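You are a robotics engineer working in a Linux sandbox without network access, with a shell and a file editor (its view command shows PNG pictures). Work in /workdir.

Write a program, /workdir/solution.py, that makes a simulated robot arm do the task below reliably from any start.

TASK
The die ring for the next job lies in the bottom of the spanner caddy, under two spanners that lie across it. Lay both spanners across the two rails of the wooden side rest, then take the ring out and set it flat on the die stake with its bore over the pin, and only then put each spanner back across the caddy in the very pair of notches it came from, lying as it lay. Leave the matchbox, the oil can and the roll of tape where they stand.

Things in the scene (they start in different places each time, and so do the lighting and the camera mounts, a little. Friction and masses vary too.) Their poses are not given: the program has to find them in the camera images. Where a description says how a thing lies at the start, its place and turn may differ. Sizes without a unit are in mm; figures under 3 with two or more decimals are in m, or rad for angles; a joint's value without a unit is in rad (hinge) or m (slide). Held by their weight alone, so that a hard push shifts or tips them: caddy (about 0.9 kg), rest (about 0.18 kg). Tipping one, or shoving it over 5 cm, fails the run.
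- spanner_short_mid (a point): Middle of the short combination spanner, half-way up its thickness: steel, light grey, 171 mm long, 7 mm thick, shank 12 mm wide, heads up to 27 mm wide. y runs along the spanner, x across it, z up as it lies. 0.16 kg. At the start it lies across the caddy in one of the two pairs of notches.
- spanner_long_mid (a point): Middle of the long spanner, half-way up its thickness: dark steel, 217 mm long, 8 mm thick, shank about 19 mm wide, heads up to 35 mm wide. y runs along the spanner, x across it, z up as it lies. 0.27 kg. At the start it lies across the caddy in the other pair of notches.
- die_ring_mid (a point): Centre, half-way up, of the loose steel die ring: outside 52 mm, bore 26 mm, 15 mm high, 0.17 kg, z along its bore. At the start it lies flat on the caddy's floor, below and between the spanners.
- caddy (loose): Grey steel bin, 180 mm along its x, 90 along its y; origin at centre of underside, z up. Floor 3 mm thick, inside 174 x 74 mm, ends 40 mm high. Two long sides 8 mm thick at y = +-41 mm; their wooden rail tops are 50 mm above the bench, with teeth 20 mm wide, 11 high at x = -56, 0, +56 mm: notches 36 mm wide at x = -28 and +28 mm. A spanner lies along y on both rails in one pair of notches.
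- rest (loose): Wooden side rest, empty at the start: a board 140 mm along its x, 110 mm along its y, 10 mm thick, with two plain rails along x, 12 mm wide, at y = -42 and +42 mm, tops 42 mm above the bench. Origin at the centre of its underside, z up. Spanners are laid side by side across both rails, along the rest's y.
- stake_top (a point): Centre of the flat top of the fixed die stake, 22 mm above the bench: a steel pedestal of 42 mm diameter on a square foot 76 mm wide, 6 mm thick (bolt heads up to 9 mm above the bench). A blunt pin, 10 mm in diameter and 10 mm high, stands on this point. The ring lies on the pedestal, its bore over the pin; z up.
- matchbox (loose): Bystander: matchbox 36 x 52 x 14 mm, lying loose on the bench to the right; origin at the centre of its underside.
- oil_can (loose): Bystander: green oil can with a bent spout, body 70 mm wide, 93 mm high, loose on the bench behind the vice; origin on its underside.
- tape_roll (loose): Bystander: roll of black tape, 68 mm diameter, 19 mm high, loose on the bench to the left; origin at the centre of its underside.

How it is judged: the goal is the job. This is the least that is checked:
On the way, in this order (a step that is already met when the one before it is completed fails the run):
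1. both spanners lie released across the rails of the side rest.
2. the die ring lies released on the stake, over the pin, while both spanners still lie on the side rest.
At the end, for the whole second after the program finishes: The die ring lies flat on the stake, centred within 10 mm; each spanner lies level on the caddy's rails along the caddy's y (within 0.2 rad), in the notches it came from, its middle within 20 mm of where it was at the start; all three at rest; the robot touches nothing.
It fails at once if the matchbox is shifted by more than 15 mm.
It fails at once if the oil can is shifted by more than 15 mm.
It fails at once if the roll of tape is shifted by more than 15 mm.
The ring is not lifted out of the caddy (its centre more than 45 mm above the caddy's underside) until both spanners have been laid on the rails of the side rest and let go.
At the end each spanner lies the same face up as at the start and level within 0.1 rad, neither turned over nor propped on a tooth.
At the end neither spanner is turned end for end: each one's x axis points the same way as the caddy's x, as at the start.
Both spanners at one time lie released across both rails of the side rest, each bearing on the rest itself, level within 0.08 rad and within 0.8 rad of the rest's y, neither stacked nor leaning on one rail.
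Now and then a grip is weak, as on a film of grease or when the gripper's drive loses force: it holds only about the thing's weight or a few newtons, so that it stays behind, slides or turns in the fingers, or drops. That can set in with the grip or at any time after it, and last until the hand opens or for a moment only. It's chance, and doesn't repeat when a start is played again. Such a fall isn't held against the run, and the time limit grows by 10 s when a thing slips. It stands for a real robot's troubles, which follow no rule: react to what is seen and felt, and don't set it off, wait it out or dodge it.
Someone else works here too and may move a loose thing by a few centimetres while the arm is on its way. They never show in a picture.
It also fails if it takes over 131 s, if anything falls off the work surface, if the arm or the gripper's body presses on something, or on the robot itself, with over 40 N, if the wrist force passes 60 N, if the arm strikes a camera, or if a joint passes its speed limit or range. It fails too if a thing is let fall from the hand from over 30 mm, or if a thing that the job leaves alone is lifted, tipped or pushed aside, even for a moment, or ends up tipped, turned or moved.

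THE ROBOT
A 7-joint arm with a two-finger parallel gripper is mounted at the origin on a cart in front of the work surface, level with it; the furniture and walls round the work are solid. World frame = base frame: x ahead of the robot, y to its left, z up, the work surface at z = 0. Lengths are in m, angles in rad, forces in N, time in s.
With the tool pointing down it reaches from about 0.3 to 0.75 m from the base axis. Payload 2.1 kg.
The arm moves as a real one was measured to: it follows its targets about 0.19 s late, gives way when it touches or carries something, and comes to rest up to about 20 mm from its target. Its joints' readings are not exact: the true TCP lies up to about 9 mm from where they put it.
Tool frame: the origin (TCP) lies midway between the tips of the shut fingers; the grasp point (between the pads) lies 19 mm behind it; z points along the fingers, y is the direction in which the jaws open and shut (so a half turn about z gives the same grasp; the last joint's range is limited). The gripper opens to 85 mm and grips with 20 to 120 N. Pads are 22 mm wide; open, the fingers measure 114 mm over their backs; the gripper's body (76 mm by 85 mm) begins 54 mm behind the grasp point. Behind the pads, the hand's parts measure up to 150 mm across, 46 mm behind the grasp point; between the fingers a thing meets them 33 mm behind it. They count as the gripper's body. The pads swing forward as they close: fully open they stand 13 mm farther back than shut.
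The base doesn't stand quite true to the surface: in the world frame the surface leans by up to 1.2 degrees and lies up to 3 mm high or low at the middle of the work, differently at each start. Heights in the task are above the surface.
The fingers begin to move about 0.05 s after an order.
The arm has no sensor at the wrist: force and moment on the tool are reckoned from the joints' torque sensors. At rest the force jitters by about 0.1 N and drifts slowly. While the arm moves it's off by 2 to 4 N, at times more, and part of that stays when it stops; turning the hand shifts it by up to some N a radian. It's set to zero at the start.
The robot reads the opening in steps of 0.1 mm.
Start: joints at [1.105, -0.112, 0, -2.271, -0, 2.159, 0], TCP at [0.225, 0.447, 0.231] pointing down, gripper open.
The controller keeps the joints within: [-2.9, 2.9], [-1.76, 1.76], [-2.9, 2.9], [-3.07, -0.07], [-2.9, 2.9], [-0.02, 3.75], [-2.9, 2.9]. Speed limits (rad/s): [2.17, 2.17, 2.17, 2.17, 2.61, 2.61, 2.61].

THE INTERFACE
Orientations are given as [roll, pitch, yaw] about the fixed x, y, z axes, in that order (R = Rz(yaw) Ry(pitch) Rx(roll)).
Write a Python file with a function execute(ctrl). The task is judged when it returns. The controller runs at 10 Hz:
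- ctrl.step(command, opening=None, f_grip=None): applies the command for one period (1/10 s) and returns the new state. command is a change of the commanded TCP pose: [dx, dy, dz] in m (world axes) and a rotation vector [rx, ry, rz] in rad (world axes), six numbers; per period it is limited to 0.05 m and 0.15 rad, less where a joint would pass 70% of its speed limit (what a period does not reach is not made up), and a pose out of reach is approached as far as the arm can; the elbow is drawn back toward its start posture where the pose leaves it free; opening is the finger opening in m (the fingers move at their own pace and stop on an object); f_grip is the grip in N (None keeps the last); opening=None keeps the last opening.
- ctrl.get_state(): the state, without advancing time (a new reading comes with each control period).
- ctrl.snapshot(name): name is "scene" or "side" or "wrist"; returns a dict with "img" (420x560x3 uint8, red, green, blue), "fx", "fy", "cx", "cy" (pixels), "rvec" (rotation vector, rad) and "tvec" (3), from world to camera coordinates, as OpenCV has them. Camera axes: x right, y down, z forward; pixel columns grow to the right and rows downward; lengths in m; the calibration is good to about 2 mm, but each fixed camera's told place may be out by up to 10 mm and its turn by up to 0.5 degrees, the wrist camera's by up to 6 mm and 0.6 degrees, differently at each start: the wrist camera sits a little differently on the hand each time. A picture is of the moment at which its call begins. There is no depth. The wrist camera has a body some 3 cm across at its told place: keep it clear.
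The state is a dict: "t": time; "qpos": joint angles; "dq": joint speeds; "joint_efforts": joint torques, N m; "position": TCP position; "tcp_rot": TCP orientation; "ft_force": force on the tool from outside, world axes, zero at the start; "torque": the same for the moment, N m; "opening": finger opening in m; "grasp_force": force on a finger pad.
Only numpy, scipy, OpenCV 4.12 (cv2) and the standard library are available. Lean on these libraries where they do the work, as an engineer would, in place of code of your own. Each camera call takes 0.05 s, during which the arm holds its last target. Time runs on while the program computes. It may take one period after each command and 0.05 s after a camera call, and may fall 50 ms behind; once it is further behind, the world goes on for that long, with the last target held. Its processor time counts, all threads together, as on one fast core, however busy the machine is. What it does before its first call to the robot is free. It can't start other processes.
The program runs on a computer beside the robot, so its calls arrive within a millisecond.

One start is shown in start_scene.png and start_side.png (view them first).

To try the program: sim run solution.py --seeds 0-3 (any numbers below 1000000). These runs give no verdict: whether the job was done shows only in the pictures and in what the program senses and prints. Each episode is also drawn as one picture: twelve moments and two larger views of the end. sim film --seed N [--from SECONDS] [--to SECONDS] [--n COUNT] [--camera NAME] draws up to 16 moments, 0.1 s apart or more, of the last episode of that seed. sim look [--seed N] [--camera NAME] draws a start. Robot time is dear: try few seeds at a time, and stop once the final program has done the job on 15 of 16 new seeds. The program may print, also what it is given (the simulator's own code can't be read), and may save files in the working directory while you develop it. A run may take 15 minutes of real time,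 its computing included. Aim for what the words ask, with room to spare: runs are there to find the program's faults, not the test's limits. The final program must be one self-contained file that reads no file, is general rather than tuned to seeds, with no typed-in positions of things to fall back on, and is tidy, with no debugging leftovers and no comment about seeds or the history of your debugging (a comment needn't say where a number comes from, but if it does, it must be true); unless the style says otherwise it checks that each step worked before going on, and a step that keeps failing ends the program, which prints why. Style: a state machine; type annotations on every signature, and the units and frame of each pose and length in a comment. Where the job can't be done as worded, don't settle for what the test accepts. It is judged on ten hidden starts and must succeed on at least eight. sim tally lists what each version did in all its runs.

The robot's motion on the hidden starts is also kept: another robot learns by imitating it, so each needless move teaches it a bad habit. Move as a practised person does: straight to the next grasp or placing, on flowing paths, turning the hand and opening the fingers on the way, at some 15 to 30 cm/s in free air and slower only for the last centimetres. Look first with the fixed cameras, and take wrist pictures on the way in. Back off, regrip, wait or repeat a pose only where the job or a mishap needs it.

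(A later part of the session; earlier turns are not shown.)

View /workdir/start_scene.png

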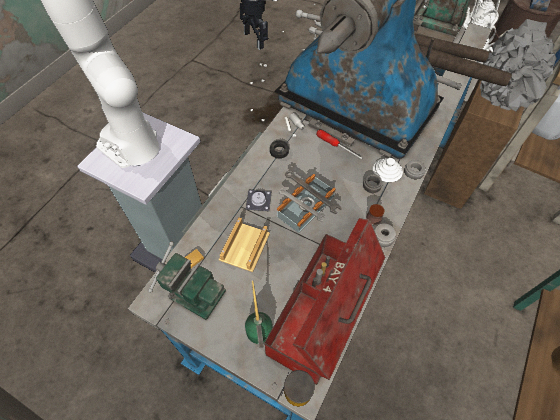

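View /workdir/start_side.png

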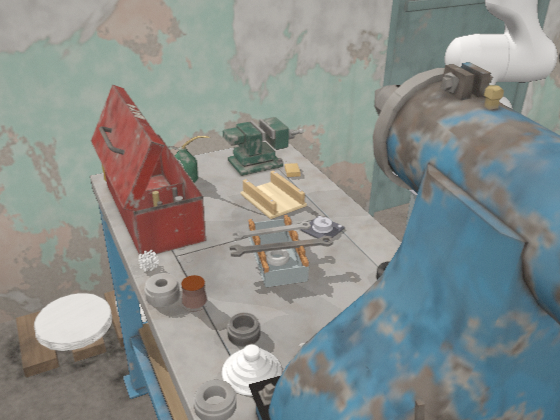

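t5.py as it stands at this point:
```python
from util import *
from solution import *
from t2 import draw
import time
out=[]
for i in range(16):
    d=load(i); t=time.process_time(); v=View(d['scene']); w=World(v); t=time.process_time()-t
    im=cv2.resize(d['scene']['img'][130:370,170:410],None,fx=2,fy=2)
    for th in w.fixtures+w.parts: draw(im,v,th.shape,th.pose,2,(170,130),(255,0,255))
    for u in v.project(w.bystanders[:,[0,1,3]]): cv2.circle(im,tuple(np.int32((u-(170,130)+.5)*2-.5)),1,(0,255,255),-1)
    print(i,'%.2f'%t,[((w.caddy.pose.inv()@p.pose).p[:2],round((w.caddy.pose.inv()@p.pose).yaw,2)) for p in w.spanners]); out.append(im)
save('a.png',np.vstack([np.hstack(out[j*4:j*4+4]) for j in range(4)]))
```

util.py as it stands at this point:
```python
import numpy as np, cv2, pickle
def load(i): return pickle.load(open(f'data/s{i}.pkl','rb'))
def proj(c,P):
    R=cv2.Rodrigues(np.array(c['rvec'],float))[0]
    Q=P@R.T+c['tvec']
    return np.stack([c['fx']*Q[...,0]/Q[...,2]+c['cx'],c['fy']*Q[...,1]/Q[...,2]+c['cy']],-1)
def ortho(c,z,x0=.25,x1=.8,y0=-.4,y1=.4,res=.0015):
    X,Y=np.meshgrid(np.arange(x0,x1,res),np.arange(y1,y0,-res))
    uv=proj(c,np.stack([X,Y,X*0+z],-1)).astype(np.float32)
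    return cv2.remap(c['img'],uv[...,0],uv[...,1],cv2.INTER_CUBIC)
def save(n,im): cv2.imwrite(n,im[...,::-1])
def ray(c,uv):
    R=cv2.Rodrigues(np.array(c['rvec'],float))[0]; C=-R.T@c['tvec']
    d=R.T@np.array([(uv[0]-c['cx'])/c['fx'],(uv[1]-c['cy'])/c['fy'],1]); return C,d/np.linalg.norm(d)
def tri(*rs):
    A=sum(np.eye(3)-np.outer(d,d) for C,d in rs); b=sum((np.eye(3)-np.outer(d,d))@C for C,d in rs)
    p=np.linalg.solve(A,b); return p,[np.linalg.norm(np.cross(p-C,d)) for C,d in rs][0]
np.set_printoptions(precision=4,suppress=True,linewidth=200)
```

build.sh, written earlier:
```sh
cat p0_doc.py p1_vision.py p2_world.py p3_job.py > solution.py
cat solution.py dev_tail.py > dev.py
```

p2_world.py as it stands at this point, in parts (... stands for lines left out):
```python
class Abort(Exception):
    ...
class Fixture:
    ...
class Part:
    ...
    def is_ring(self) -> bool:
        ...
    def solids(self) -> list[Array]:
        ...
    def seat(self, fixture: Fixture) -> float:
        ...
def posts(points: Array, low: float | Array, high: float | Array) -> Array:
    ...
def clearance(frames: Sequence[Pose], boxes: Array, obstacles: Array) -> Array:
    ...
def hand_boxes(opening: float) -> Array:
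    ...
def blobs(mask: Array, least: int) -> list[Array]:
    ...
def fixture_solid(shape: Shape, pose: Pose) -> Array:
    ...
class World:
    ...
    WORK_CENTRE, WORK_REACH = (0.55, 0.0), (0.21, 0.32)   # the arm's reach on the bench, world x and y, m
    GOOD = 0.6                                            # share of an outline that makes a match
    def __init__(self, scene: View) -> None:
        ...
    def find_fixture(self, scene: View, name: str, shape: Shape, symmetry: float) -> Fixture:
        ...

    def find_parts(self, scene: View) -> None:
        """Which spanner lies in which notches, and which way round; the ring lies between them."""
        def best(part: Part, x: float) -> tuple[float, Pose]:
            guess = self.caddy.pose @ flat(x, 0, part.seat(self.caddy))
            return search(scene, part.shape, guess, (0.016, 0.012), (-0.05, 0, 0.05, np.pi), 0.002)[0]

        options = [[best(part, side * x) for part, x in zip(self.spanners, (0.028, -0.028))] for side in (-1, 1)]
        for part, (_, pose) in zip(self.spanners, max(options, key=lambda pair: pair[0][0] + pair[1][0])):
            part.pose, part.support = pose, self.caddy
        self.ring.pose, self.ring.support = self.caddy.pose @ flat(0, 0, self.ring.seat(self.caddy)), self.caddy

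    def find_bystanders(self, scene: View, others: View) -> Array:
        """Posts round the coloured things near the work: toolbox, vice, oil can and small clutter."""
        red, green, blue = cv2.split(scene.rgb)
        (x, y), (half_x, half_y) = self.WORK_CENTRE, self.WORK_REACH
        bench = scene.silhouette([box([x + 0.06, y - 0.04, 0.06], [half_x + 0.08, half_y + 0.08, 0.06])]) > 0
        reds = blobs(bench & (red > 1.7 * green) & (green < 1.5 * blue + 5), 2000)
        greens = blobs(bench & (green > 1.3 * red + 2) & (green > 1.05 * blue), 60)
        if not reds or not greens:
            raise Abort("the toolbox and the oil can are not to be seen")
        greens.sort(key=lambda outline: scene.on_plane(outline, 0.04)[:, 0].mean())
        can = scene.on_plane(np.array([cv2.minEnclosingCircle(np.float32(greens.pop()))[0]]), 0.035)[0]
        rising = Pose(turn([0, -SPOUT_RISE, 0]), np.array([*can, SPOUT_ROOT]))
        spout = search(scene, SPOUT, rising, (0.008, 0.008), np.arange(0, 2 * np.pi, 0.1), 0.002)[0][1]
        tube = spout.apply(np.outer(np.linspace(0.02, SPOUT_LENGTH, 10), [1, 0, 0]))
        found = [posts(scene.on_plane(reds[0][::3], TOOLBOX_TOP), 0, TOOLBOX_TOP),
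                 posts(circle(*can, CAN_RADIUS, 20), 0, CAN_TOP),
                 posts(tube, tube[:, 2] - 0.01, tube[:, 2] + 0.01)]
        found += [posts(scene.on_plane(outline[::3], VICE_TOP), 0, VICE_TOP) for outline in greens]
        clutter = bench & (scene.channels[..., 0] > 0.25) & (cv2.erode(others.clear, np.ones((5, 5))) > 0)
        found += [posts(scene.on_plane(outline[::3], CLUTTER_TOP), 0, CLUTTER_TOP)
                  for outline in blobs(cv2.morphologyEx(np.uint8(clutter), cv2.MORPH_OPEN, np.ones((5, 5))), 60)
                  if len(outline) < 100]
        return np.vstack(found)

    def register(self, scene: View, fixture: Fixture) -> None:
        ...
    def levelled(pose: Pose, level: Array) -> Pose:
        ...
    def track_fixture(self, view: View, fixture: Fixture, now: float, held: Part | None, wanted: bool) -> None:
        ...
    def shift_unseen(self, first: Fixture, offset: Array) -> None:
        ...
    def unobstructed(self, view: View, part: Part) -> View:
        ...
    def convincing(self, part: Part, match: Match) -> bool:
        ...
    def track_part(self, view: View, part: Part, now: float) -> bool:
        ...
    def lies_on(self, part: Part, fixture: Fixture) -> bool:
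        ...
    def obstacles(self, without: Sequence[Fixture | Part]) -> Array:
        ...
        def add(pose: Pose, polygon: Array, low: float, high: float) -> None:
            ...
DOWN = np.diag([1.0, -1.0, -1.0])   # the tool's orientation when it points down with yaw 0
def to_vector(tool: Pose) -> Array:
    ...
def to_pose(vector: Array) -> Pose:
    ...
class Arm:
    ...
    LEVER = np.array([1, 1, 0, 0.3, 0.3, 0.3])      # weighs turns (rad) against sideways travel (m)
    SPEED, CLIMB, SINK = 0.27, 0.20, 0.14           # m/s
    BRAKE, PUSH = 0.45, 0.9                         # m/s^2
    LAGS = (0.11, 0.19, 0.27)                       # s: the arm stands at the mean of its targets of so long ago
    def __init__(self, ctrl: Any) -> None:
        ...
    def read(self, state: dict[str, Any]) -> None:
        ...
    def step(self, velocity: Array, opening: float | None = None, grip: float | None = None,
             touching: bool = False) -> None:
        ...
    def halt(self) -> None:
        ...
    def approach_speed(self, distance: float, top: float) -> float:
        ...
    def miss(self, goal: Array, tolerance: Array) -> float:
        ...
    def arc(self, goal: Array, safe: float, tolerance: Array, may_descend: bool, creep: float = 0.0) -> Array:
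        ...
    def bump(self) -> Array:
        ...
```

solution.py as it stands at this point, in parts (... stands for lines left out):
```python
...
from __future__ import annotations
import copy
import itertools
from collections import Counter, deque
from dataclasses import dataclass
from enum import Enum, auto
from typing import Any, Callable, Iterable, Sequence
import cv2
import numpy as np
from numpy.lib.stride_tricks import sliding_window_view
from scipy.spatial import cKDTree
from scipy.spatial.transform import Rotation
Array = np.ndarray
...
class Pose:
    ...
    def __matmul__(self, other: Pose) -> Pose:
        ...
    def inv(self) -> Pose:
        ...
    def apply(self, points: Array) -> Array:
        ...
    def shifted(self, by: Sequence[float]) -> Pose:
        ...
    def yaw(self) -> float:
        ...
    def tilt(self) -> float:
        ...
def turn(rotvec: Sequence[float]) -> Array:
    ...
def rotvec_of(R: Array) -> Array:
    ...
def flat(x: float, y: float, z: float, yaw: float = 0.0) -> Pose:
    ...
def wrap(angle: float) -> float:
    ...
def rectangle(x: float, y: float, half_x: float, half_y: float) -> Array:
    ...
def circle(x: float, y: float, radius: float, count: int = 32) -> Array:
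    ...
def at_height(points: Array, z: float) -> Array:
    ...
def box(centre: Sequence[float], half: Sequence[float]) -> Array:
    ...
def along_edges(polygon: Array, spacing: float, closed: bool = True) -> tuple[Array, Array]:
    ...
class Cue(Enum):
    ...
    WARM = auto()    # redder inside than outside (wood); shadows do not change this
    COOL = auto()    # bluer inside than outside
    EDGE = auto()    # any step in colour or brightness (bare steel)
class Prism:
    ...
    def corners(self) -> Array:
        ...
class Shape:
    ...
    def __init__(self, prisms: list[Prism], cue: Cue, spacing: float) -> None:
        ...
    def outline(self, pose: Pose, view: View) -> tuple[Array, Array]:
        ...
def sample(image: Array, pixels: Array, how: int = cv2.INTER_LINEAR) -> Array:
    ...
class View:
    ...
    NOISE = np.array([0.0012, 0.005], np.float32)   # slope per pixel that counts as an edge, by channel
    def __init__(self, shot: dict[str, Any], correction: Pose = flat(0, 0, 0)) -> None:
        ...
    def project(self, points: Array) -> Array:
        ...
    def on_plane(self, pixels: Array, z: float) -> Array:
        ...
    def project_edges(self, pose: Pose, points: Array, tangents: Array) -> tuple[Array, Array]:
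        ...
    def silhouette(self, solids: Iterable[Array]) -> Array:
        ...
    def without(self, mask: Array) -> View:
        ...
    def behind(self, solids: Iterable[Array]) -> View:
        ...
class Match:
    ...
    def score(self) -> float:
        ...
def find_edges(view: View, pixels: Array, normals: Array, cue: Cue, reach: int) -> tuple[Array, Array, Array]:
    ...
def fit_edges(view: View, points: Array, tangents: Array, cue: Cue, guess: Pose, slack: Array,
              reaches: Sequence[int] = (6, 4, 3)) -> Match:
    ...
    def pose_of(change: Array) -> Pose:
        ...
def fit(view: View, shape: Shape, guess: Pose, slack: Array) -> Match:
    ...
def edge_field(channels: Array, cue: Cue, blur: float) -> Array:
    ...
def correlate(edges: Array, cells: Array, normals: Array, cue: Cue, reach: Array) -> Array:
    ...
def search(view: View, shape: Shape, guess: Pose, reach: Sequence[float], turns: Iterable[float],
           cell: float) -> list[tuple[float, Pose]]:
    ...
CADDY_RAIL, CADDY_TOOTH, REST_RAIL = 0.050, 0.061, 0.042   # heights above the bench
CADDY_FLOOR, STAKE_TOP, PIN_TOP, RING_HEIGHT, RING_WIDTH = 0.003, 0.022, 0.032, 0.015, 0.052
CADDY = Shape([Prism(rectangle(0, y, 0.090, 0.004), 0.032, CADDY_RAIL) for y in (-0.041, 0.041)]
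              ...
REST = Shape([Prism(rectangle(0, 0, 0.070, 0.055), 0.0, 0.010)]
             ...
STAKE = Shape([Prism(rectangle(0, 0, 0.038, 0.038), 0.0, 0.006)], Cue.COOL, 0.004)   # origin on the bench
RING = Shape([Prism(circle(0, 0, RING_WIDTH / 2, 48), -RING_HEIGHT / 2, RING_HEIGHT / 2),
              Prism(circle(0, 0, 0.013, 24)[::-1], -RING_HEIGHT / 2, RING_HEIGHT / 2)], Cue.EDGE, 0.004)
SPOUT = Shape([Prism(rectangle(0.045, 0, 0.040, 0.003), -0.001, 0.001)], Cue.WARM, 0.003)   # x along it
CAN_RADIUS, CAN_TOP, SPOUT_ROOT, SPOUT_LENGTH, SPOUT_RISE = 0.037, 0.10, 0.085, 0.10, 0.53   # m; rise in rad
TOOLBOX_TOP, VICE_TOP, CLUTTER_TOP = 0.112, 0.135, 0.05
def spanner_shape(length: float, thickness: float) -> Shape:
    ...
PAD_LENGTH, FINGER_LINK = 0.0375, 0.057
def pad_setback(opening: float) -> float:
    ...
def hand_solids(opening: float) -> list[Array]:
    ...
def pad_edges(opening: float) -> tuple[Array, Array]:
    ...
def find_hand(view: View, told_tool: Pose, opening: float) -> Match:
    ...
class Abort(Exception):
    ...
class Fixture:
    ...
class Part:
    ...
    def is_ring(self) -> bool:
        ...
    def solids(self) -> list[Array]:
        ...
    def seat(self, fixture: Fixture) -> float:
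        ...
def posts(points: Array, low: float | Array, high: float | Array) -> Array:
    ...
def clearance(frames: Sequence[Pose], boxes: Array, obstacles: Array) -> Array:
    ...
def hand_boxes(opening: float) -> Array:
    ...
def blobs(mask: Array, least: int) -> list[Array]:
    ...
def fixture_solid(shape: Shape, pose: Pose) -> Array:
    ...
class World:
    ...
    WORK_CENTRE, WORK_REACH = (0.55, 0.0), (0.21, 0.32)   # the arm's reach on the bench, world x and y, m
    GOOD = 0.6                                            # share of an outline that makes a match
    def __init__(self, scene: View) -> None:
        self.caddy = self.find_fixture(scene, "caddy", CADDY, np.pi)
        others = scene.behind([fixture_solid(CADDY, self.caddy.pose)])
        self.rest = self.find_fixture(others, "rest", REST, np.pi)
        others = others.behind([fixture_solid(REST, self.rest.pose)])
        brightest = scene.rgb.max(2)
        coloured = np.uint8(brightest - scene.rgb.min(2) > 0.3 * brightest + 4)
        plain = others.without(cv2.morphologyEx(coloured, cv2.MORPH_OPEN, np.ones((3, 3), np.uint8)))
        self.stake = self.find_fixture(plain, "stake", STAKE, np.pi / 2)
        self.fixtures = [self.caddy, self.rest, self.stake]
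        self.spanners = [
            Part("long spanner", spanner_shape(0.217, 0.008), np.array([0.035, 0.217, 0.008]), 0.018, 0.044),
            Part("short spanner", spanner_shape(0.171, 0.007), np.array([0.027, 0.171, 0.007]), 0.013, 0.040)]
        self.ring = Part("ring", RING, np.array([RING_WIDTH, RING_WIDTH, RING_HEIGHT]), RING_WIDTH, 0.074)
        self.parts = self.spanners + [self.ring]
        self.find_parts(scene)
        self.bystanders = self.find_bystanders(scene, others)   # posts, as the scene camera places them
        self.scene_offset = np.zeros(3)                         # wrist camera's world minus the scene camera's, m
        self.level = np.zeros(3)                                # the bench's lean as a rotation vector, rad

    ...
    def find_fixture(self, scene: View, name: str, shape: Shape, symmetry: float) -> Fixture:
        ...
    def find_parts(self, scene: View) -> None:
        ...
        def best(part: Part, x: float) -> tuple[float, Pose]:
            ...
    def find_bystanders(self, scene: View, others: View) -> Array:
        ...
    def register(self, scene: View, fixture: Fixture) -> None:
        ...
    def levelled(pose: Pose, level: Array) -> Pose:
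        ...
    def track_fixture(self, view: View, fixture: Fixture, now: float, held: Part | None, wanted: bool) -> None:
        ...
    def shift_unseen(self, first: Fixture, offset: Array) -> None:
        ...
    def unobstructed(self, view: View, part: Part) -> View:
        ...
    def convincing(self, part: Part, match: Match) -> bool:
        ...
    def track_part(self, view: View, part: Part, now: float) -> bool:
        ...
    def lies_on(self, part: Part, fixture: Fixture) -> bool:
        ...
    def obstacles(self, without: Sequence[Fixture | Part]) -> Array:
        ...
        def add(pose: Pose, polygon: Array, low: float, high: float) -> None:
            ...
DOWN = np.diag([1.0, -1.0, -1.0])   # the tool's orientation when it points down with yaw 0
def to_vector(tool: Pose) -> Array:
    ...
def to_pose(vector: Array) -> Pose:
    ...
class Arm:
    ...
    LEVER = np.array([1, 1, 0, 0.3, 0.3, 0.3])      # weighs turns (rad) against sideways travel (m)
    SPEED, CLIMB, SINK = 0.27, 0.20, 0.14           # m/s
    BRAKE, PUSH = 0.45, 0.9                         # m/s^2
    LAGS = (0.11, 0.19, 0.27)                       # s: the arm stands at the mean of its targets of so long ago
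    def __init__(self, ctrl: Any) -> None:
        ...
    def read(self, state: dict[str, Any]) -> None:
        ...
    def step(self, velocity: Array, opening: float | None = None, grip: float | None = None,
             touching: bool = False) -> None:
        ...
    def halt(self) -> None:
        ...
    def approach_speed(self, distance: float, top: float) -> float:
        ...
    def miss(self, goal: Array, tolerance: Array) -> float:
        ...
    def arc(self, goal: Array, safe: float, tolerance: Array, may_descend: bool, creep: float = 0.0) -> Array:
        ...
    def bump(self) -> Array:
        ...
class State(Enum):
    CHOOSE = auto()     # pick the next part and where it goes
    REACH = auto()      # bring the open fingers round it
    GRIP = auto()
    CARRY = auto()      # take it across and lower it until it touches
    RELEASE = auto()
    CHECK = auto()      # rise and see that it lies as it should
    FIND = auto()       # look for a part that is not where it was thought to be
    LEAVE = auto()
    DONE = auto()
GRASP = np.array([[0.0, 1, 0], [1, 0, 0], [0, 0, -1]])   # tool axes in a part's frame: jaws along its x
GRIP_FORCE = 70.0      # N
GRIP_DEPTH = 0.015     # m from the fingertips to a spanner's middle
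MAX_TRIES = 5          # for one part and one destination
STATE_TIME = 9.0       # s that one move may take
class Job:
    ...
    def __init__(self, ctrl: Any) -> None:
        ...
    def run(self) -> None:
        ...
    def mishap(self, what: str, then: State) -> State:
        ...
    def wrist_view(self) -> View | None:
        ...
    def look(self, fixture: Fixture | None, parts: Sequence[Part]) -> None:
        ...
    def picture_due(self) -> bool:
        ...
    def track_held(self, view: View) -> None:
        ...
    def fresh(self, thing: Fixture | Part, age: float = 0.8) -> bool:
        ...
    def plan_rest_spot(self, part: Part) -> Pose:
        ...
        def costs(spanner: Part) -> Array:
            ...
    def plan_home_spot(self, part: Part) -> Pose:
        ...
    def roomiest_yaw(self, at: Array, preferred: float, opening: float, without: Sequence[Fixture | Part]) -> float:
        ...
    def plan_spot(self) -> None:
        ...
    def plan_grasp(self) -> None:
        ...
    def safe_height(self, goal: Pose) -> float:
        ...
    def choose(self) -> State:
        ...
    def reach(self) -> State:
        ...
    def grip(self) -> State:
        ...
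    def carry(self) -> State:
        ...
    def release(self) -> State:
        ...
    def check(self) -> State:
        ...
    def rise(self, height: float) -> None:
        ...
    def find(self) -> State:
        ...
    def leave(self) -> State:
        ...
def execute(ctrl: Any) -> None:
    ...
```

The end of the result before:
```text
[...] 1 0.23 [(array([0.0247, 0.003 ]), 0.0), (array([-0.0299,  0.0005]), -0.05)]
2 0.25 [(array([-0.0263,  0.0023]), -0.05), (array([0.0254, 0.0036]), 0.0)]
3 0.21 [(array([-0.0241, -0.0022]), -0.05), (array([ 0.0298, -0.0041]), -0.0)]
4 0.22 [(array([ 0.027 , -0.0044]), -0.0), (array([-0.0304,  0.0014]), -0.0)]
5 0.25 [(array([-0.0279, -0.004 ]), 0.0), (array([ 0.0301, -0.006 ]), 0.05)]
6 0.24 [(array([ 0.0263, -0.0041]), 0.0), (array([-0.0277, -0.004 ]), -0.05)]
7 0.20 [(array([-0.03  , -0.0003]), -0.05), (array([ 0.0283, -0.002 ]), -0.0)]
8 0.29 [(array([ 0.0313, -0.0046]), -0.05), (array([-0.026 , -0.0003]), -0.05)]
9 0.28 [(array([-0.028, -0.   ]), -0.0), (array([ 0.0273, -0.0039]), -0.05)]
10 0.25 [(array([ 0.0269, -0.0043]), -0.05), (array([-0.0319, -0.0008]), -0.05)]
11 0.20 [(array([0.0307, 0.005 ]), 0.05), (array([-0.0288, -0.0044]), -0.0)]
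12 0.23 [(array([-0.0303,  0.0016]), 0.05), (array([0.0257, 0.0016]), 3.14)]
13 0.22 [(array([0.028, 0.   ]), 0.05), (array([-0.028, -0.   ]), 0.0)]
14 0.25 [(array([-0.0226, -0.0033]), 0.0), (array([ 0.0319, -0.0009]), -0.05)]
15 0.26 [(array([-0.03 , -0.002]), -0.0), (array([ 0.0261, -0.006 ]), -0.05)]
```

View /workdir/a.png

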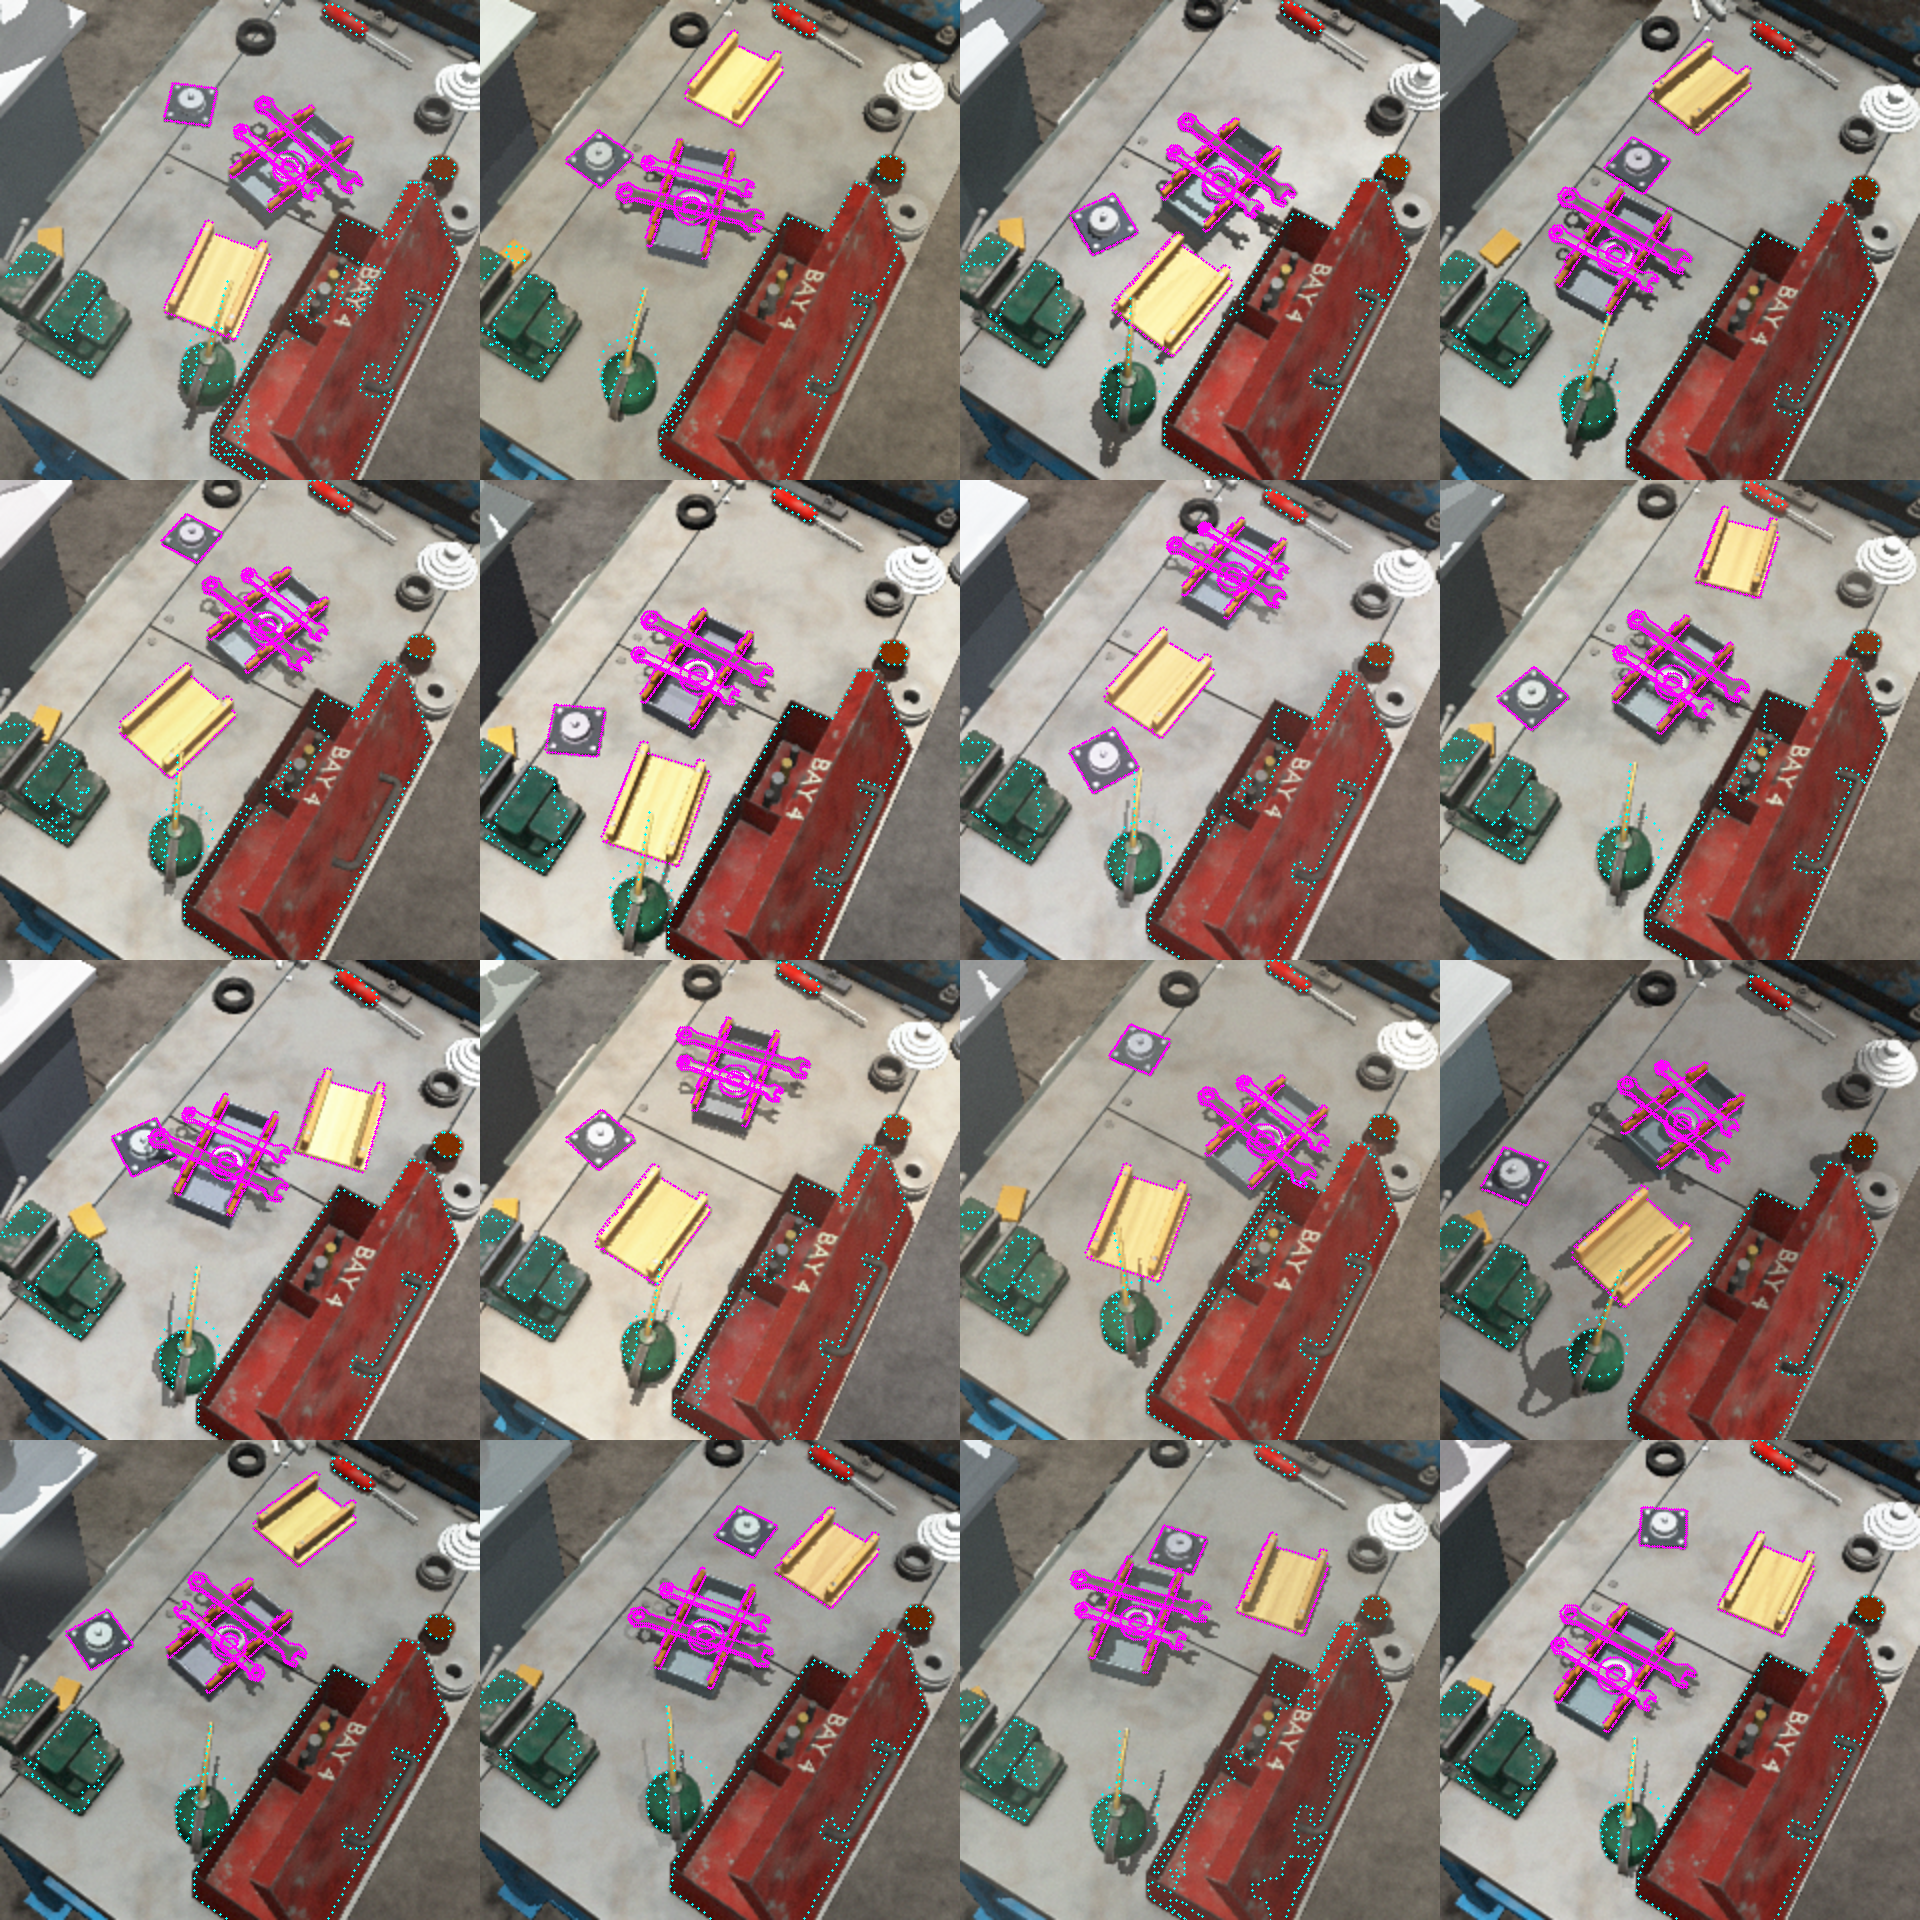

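```bash
cd /workdir; python3 - <<'E'
s=open('p2_world.py').read()
s=s.replace("(red > 1.7 * green) & (green < 1.5 * blue + 5)","(red > 1.3 * green) & (green < 1.3 * blue + 4)").replace("(green > 1.3 * red + 2) & (green > 1.05 * blue)","(green > 1.12 * red + 2) & (green > 1.02 * blue)")
s=s.replace('''x: float) -> tuple[float, Pose]:
            guess = self.caddy.pose @ flat(x, 0, part.seat(self.caddy))''','''x: float, yaw: float) -> tuple[float, Pose]:
            guess = self.caddy.pose @ flat(x, 0, part.seat(self.caddy), yaw)''').replace("(-0.05, 0, 0.05, np.pi)","(-0.05, 0, 0.05)")
s=s.replace("options = [[best(part, side * x) for part, x in zip(self.spanners, (0.028, -0.028))] for side in (-1, 1)]","options = [[best(part, side * x, yaw) for part, x in zip(self.spanners, (0.028, -0.028))]\n                   for side in (-1, 1) for yaw in (0.0, np.pi)]")
open('p2_world.py','w').write(s)
E
sh build.sh; OMP_NUM_THREADS=1 python3 t5.py | awk '{printf "%s %s; ",$2,$NF}'; python3 -c "
import cv2; a=cv2.imread('a.png'); cv2.imwrite('a.png',np.vstack([a[100:480],a[1060:1440]]) if 0 else a[960:1440])"; sim run dev.py --seeds 0
```

View /workdir/a.png

```text
0.30 0.0)]; 0.25 -0.05)]; 0.26 0.0)]; 0.26 -0.0)]; 0.25 -0.0)]; 0.27 0.05)]; 0.28 -0.05)]; 0.28 -0.0)]; 0.27 -0.05)]; 0.26 -0.05)]; 0.25 -0.05)]; 0.26 -0.0)]; 0.26 -0.0)]; 0.24 0.0)]; 0.22 -0.05)]; 0.26 -0.05)]; seed 0: stopped at 33.62 s: the program stopped with an error, or used up its computing time (33.62 s, 0.22 s of it while the program computed)
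  peaks (forces smoothed over 0.04 s; joint_speed as a share of its limit): {'wrist_N': 13.68, 'joint_speed': 0.46}
  printed:
    Traceback (most recent call last):
      File "/workdir/dev.py", line 1212, in execute
        pickle.dump((r.log,r.pics,r.ev),open('runs/r%d.pkl'%(time.time()*1000),'wb'))
        ~~~~~~~~~~~^^^^^^^^^^^^^^^^^^^^^^^^^^^^^^^^^^^^^^^^^^^^^^^^^^^^^^^^^^^^^^^^^^
    OSError: [Errno 27] File too large
    DONE
    7s long  w16.8 F69 d(0.7 1.2 -2.3) spot(4 -21) | 13s short w11.0 F69 d(2.0 4.6 -1.8) spot(-52 0) | 20s ring w48.6 F74 d(-1.2 2.5 1.6) spot(0 0) | 26s short w11.0 F69 d(1.7 -1.3 -1.7) spot(31 -2) | 33s long  w16.4 F69 d(0.5 -1.3 -2.3) spot(-29 1)
    end [ 0.3 -0.3  1.1 -0.6  2.7  7.4] mount [-3.3 -5.   2.5] maxcpu 0.10
seed 0 drawn, picture: /workdir/pics/film_20_0.png
1 run
```

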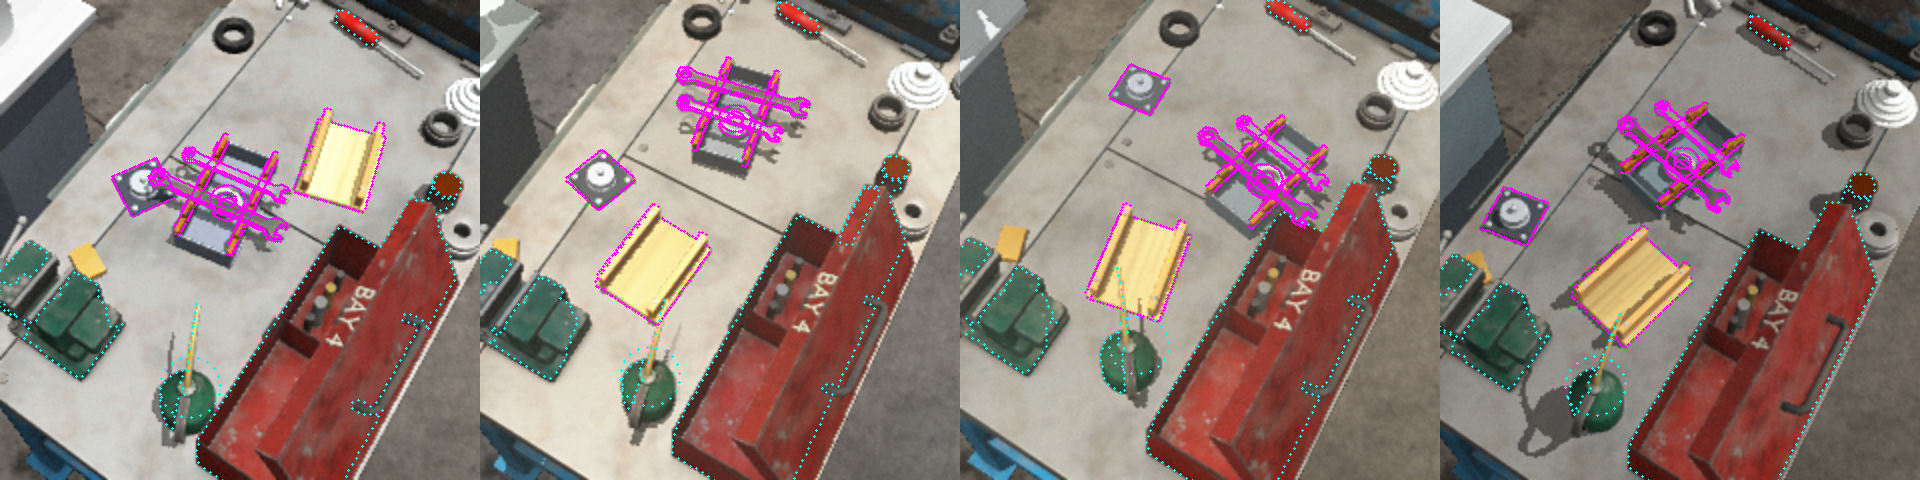

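```bash
cd /workdir; wc -l solution.py; df -h . | tail -1; rm runs/*; python3 - <<'E'
s=open('dev_tail.py').read()
s=s[:s.index("    pickle.dump((r.log")]+'''    d='runs/r%d'%(time.time()*1000); os.mkdir(d); print(d)
    for i,p in enumerate(r.pics): np.save(d+'/%d.npy'%i,p.pop('img'))
    pickle.dump((r.log,r.pics,r.ev),open(d+'/log.pkl','wb'))
'''
open('dev_tail.py','w').write(s)
E
cat > an.py <<'E'
from util import *
from solution import *
import glob,sys
def run(k=-1):
    d=sorted(glob.glob('runs/r*'))[k] if isinstance(k,int) else glob.glob('runs/r*'+k)[0]
    log,pics,ev=pickle.load(open(d+'/log.pkl','rb'))
    for i,p in enumerate(pics): p['img']=np.load(d+'/%d.npy'%i,mmap_mode='r')
    return log,pics,ev
SH={'caddy':CADDY,'rest':REST,'stake':STAKE,'ring':RING,'long spanner':spanner_shape(.217,.008),'short spanner':spanner_shape(.171,.007)}
def vw(p):
    me=p.get('after',{}).get('me')
    if p['name']!='wrist' or not me: return View(p)
    e=np.median(me,0); return View(p,Pose(turn(e[3:]),e[:3]))
def sheet(pics,t0,t1,n=12,name='a.png',cols=4,S=1):
    ps=[p for p in pics if t0<=p['s']['t']<=t1 and 'after' in p and p['name']=='wrist']
    ps=[ps[i] for i in sorted(set(np.linspace(0,len(ps)-1,n).round().astype(int)))]; out=[]
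    for p in ps:
        v=vw(p); im=cv2.resize(np.array(p['img']),None,fx=S,fy=S); t=p['s']['t']
        for k,(R,q,seen) in p['after']['things'].items():
            if seen<0: continue
            P,T=SH[k].outline(Pose(R,q),v)
            for u in v.project(Pose(R,q).apply(P))[::1 if S>1 else 2]: cv2.circle(im,tuple(np.int32(np.clip(u+.5,-999,999)*S)),1,(0,255,0) if seen>=t-.01 else (255,0,0),-1)
        cv2.putText(im,'%.2f %s'%(t,p['after']['state']),(5,20),0,.6,(0,0,255),2); out.append(im[:int(370*S)])
    out+=[out[0]*0]*(-len(out)%cols)
    save(name,np.vstack([np.hstack(out[j:j+cols]) for j in range(0,len(out),cols)]))
def table(log,t0,t1,thing=None):
    np.set_printoptions(precision=1)
    for n in log:
        if t0<=n['t']<=t1: print('%.2f'%n['t'],n['state'][:5],n['position']*1e3,(n['ref'][:3]-n['position'])*1e3,n['ft_force'],'%.1f %.0f'%(n['opening']*1e3,n['grasp_force']),*([n['things'][thing][1]*1e3,'%.1f'%(n['t']-n['things'][thing][2])] if thing else []))
def plot(log,name='b.png'):
    t=np.array([n['t'] for n in log]); P=np.array([n['position'] for n in log]); W=1800; im=np.full((900,W,3),255,np.uint8)
    sp=np.r_[0,np.linalg.norm(np.diff(P,axis=0),axis=1)/np.diff(t)]; F=np.array([n['ft_force'] for n in log]); X=t/t[-1]*W
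    for s in range(int(t[-1])+1): cv2.line(im,(int(s/t[-1]*W),0),(int(s/t[-1]*W),900),(225,225,225)); cv2.putText(im,str(s),(int(s/t[-1]*W),895),0,.4,(0,0,0))
    for y,c in ((300-(P[:,2])*1500,(0,0,255)),(150-P[:,1]*400,(0,150,0)),(150-(P[:,0]-.55)*400,(255,0,0)),(580-sp*900,(0,0,0)),(760-F[:,2]*10,(200,0,200)),(880-np.array([n['opening'] for n in log])*1000,(0,150,150))):
        cv2.polylines(im,[np.int32(np.c_[X,y])],False,c,1,cv2.LINE_AA)
    for y in (580,490,400,310,760): cv2.line(im,(0,y),(W,y),(200,200,200))
    save(name,im)
E
sh build.sh; sim run dev.py --seeds 0; python3 -c "
from an import *
log,pics,ev=run(); print([(round(e[0],1),e[1]) for e in ev]); plot(log)
t=[e[0] for e in ev if e[2]=='ring' and e[1] in('grip','release')]
sheet(pics,t[0]-1.5,t[1]+1.5,16); table(log,t[1]-2,t[1]+1,'stake')"
```

View /workdir/a.png

View /workdir/b.png

```text
1170 solution.py
/dev/vda        252G  2.4G   79G   3% /
seed 0: ran (17.87 s, 0.17 s of it while the program computed)
  peaks (forces smoothed over 0.04 s; joint_speed as a share of its limit): {'wrist_N': 15.67, 'joint_speed': 0.44}
  printed:
    16.6 s: ring: it slipped out of the fingers
    ABORT find
    7s long  w16.8 F69 d(-0.6 0.2 -3.1) spot(4 -21) | 13s short w11.0 F69 d(1.3 3.7 -1.2) spot(-52 0)
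    end [257.4  39.7 139.   44.1 103.1 167.6] mount [-3.3 -5.   2.4] maxcpu 0.09
    runs/r1799218558754
seed 0 drawn, picture: /workdir/pics/film_21_0.png
1 run
[(0.0, 'choose'), (0.0, 'reach'), (3.8, 'grip'), (4.2, 'carry'), (7.2, 'release'), (7.4, 'check'), (7.7, 'choose'), (7.7, 'reach'), (9.9, 'grip'), (10.3, 'carry'), (12.7, 'release'), (12.9, 'check'), (13.2, 'choose'), (13.2, 'reach'), (15.7, 'grip'), (16.1, 'carry'), (16.6, 'find')]
Traceback (most recent call last):
  File "<string>", line 5, in <module>
    sheet(pics,t[0]-1.5,t[1]+1.5,16); table(log,t[1]-2,t[1]+1,'stake')
                        ~^^^
IndexError: list index out of range
```

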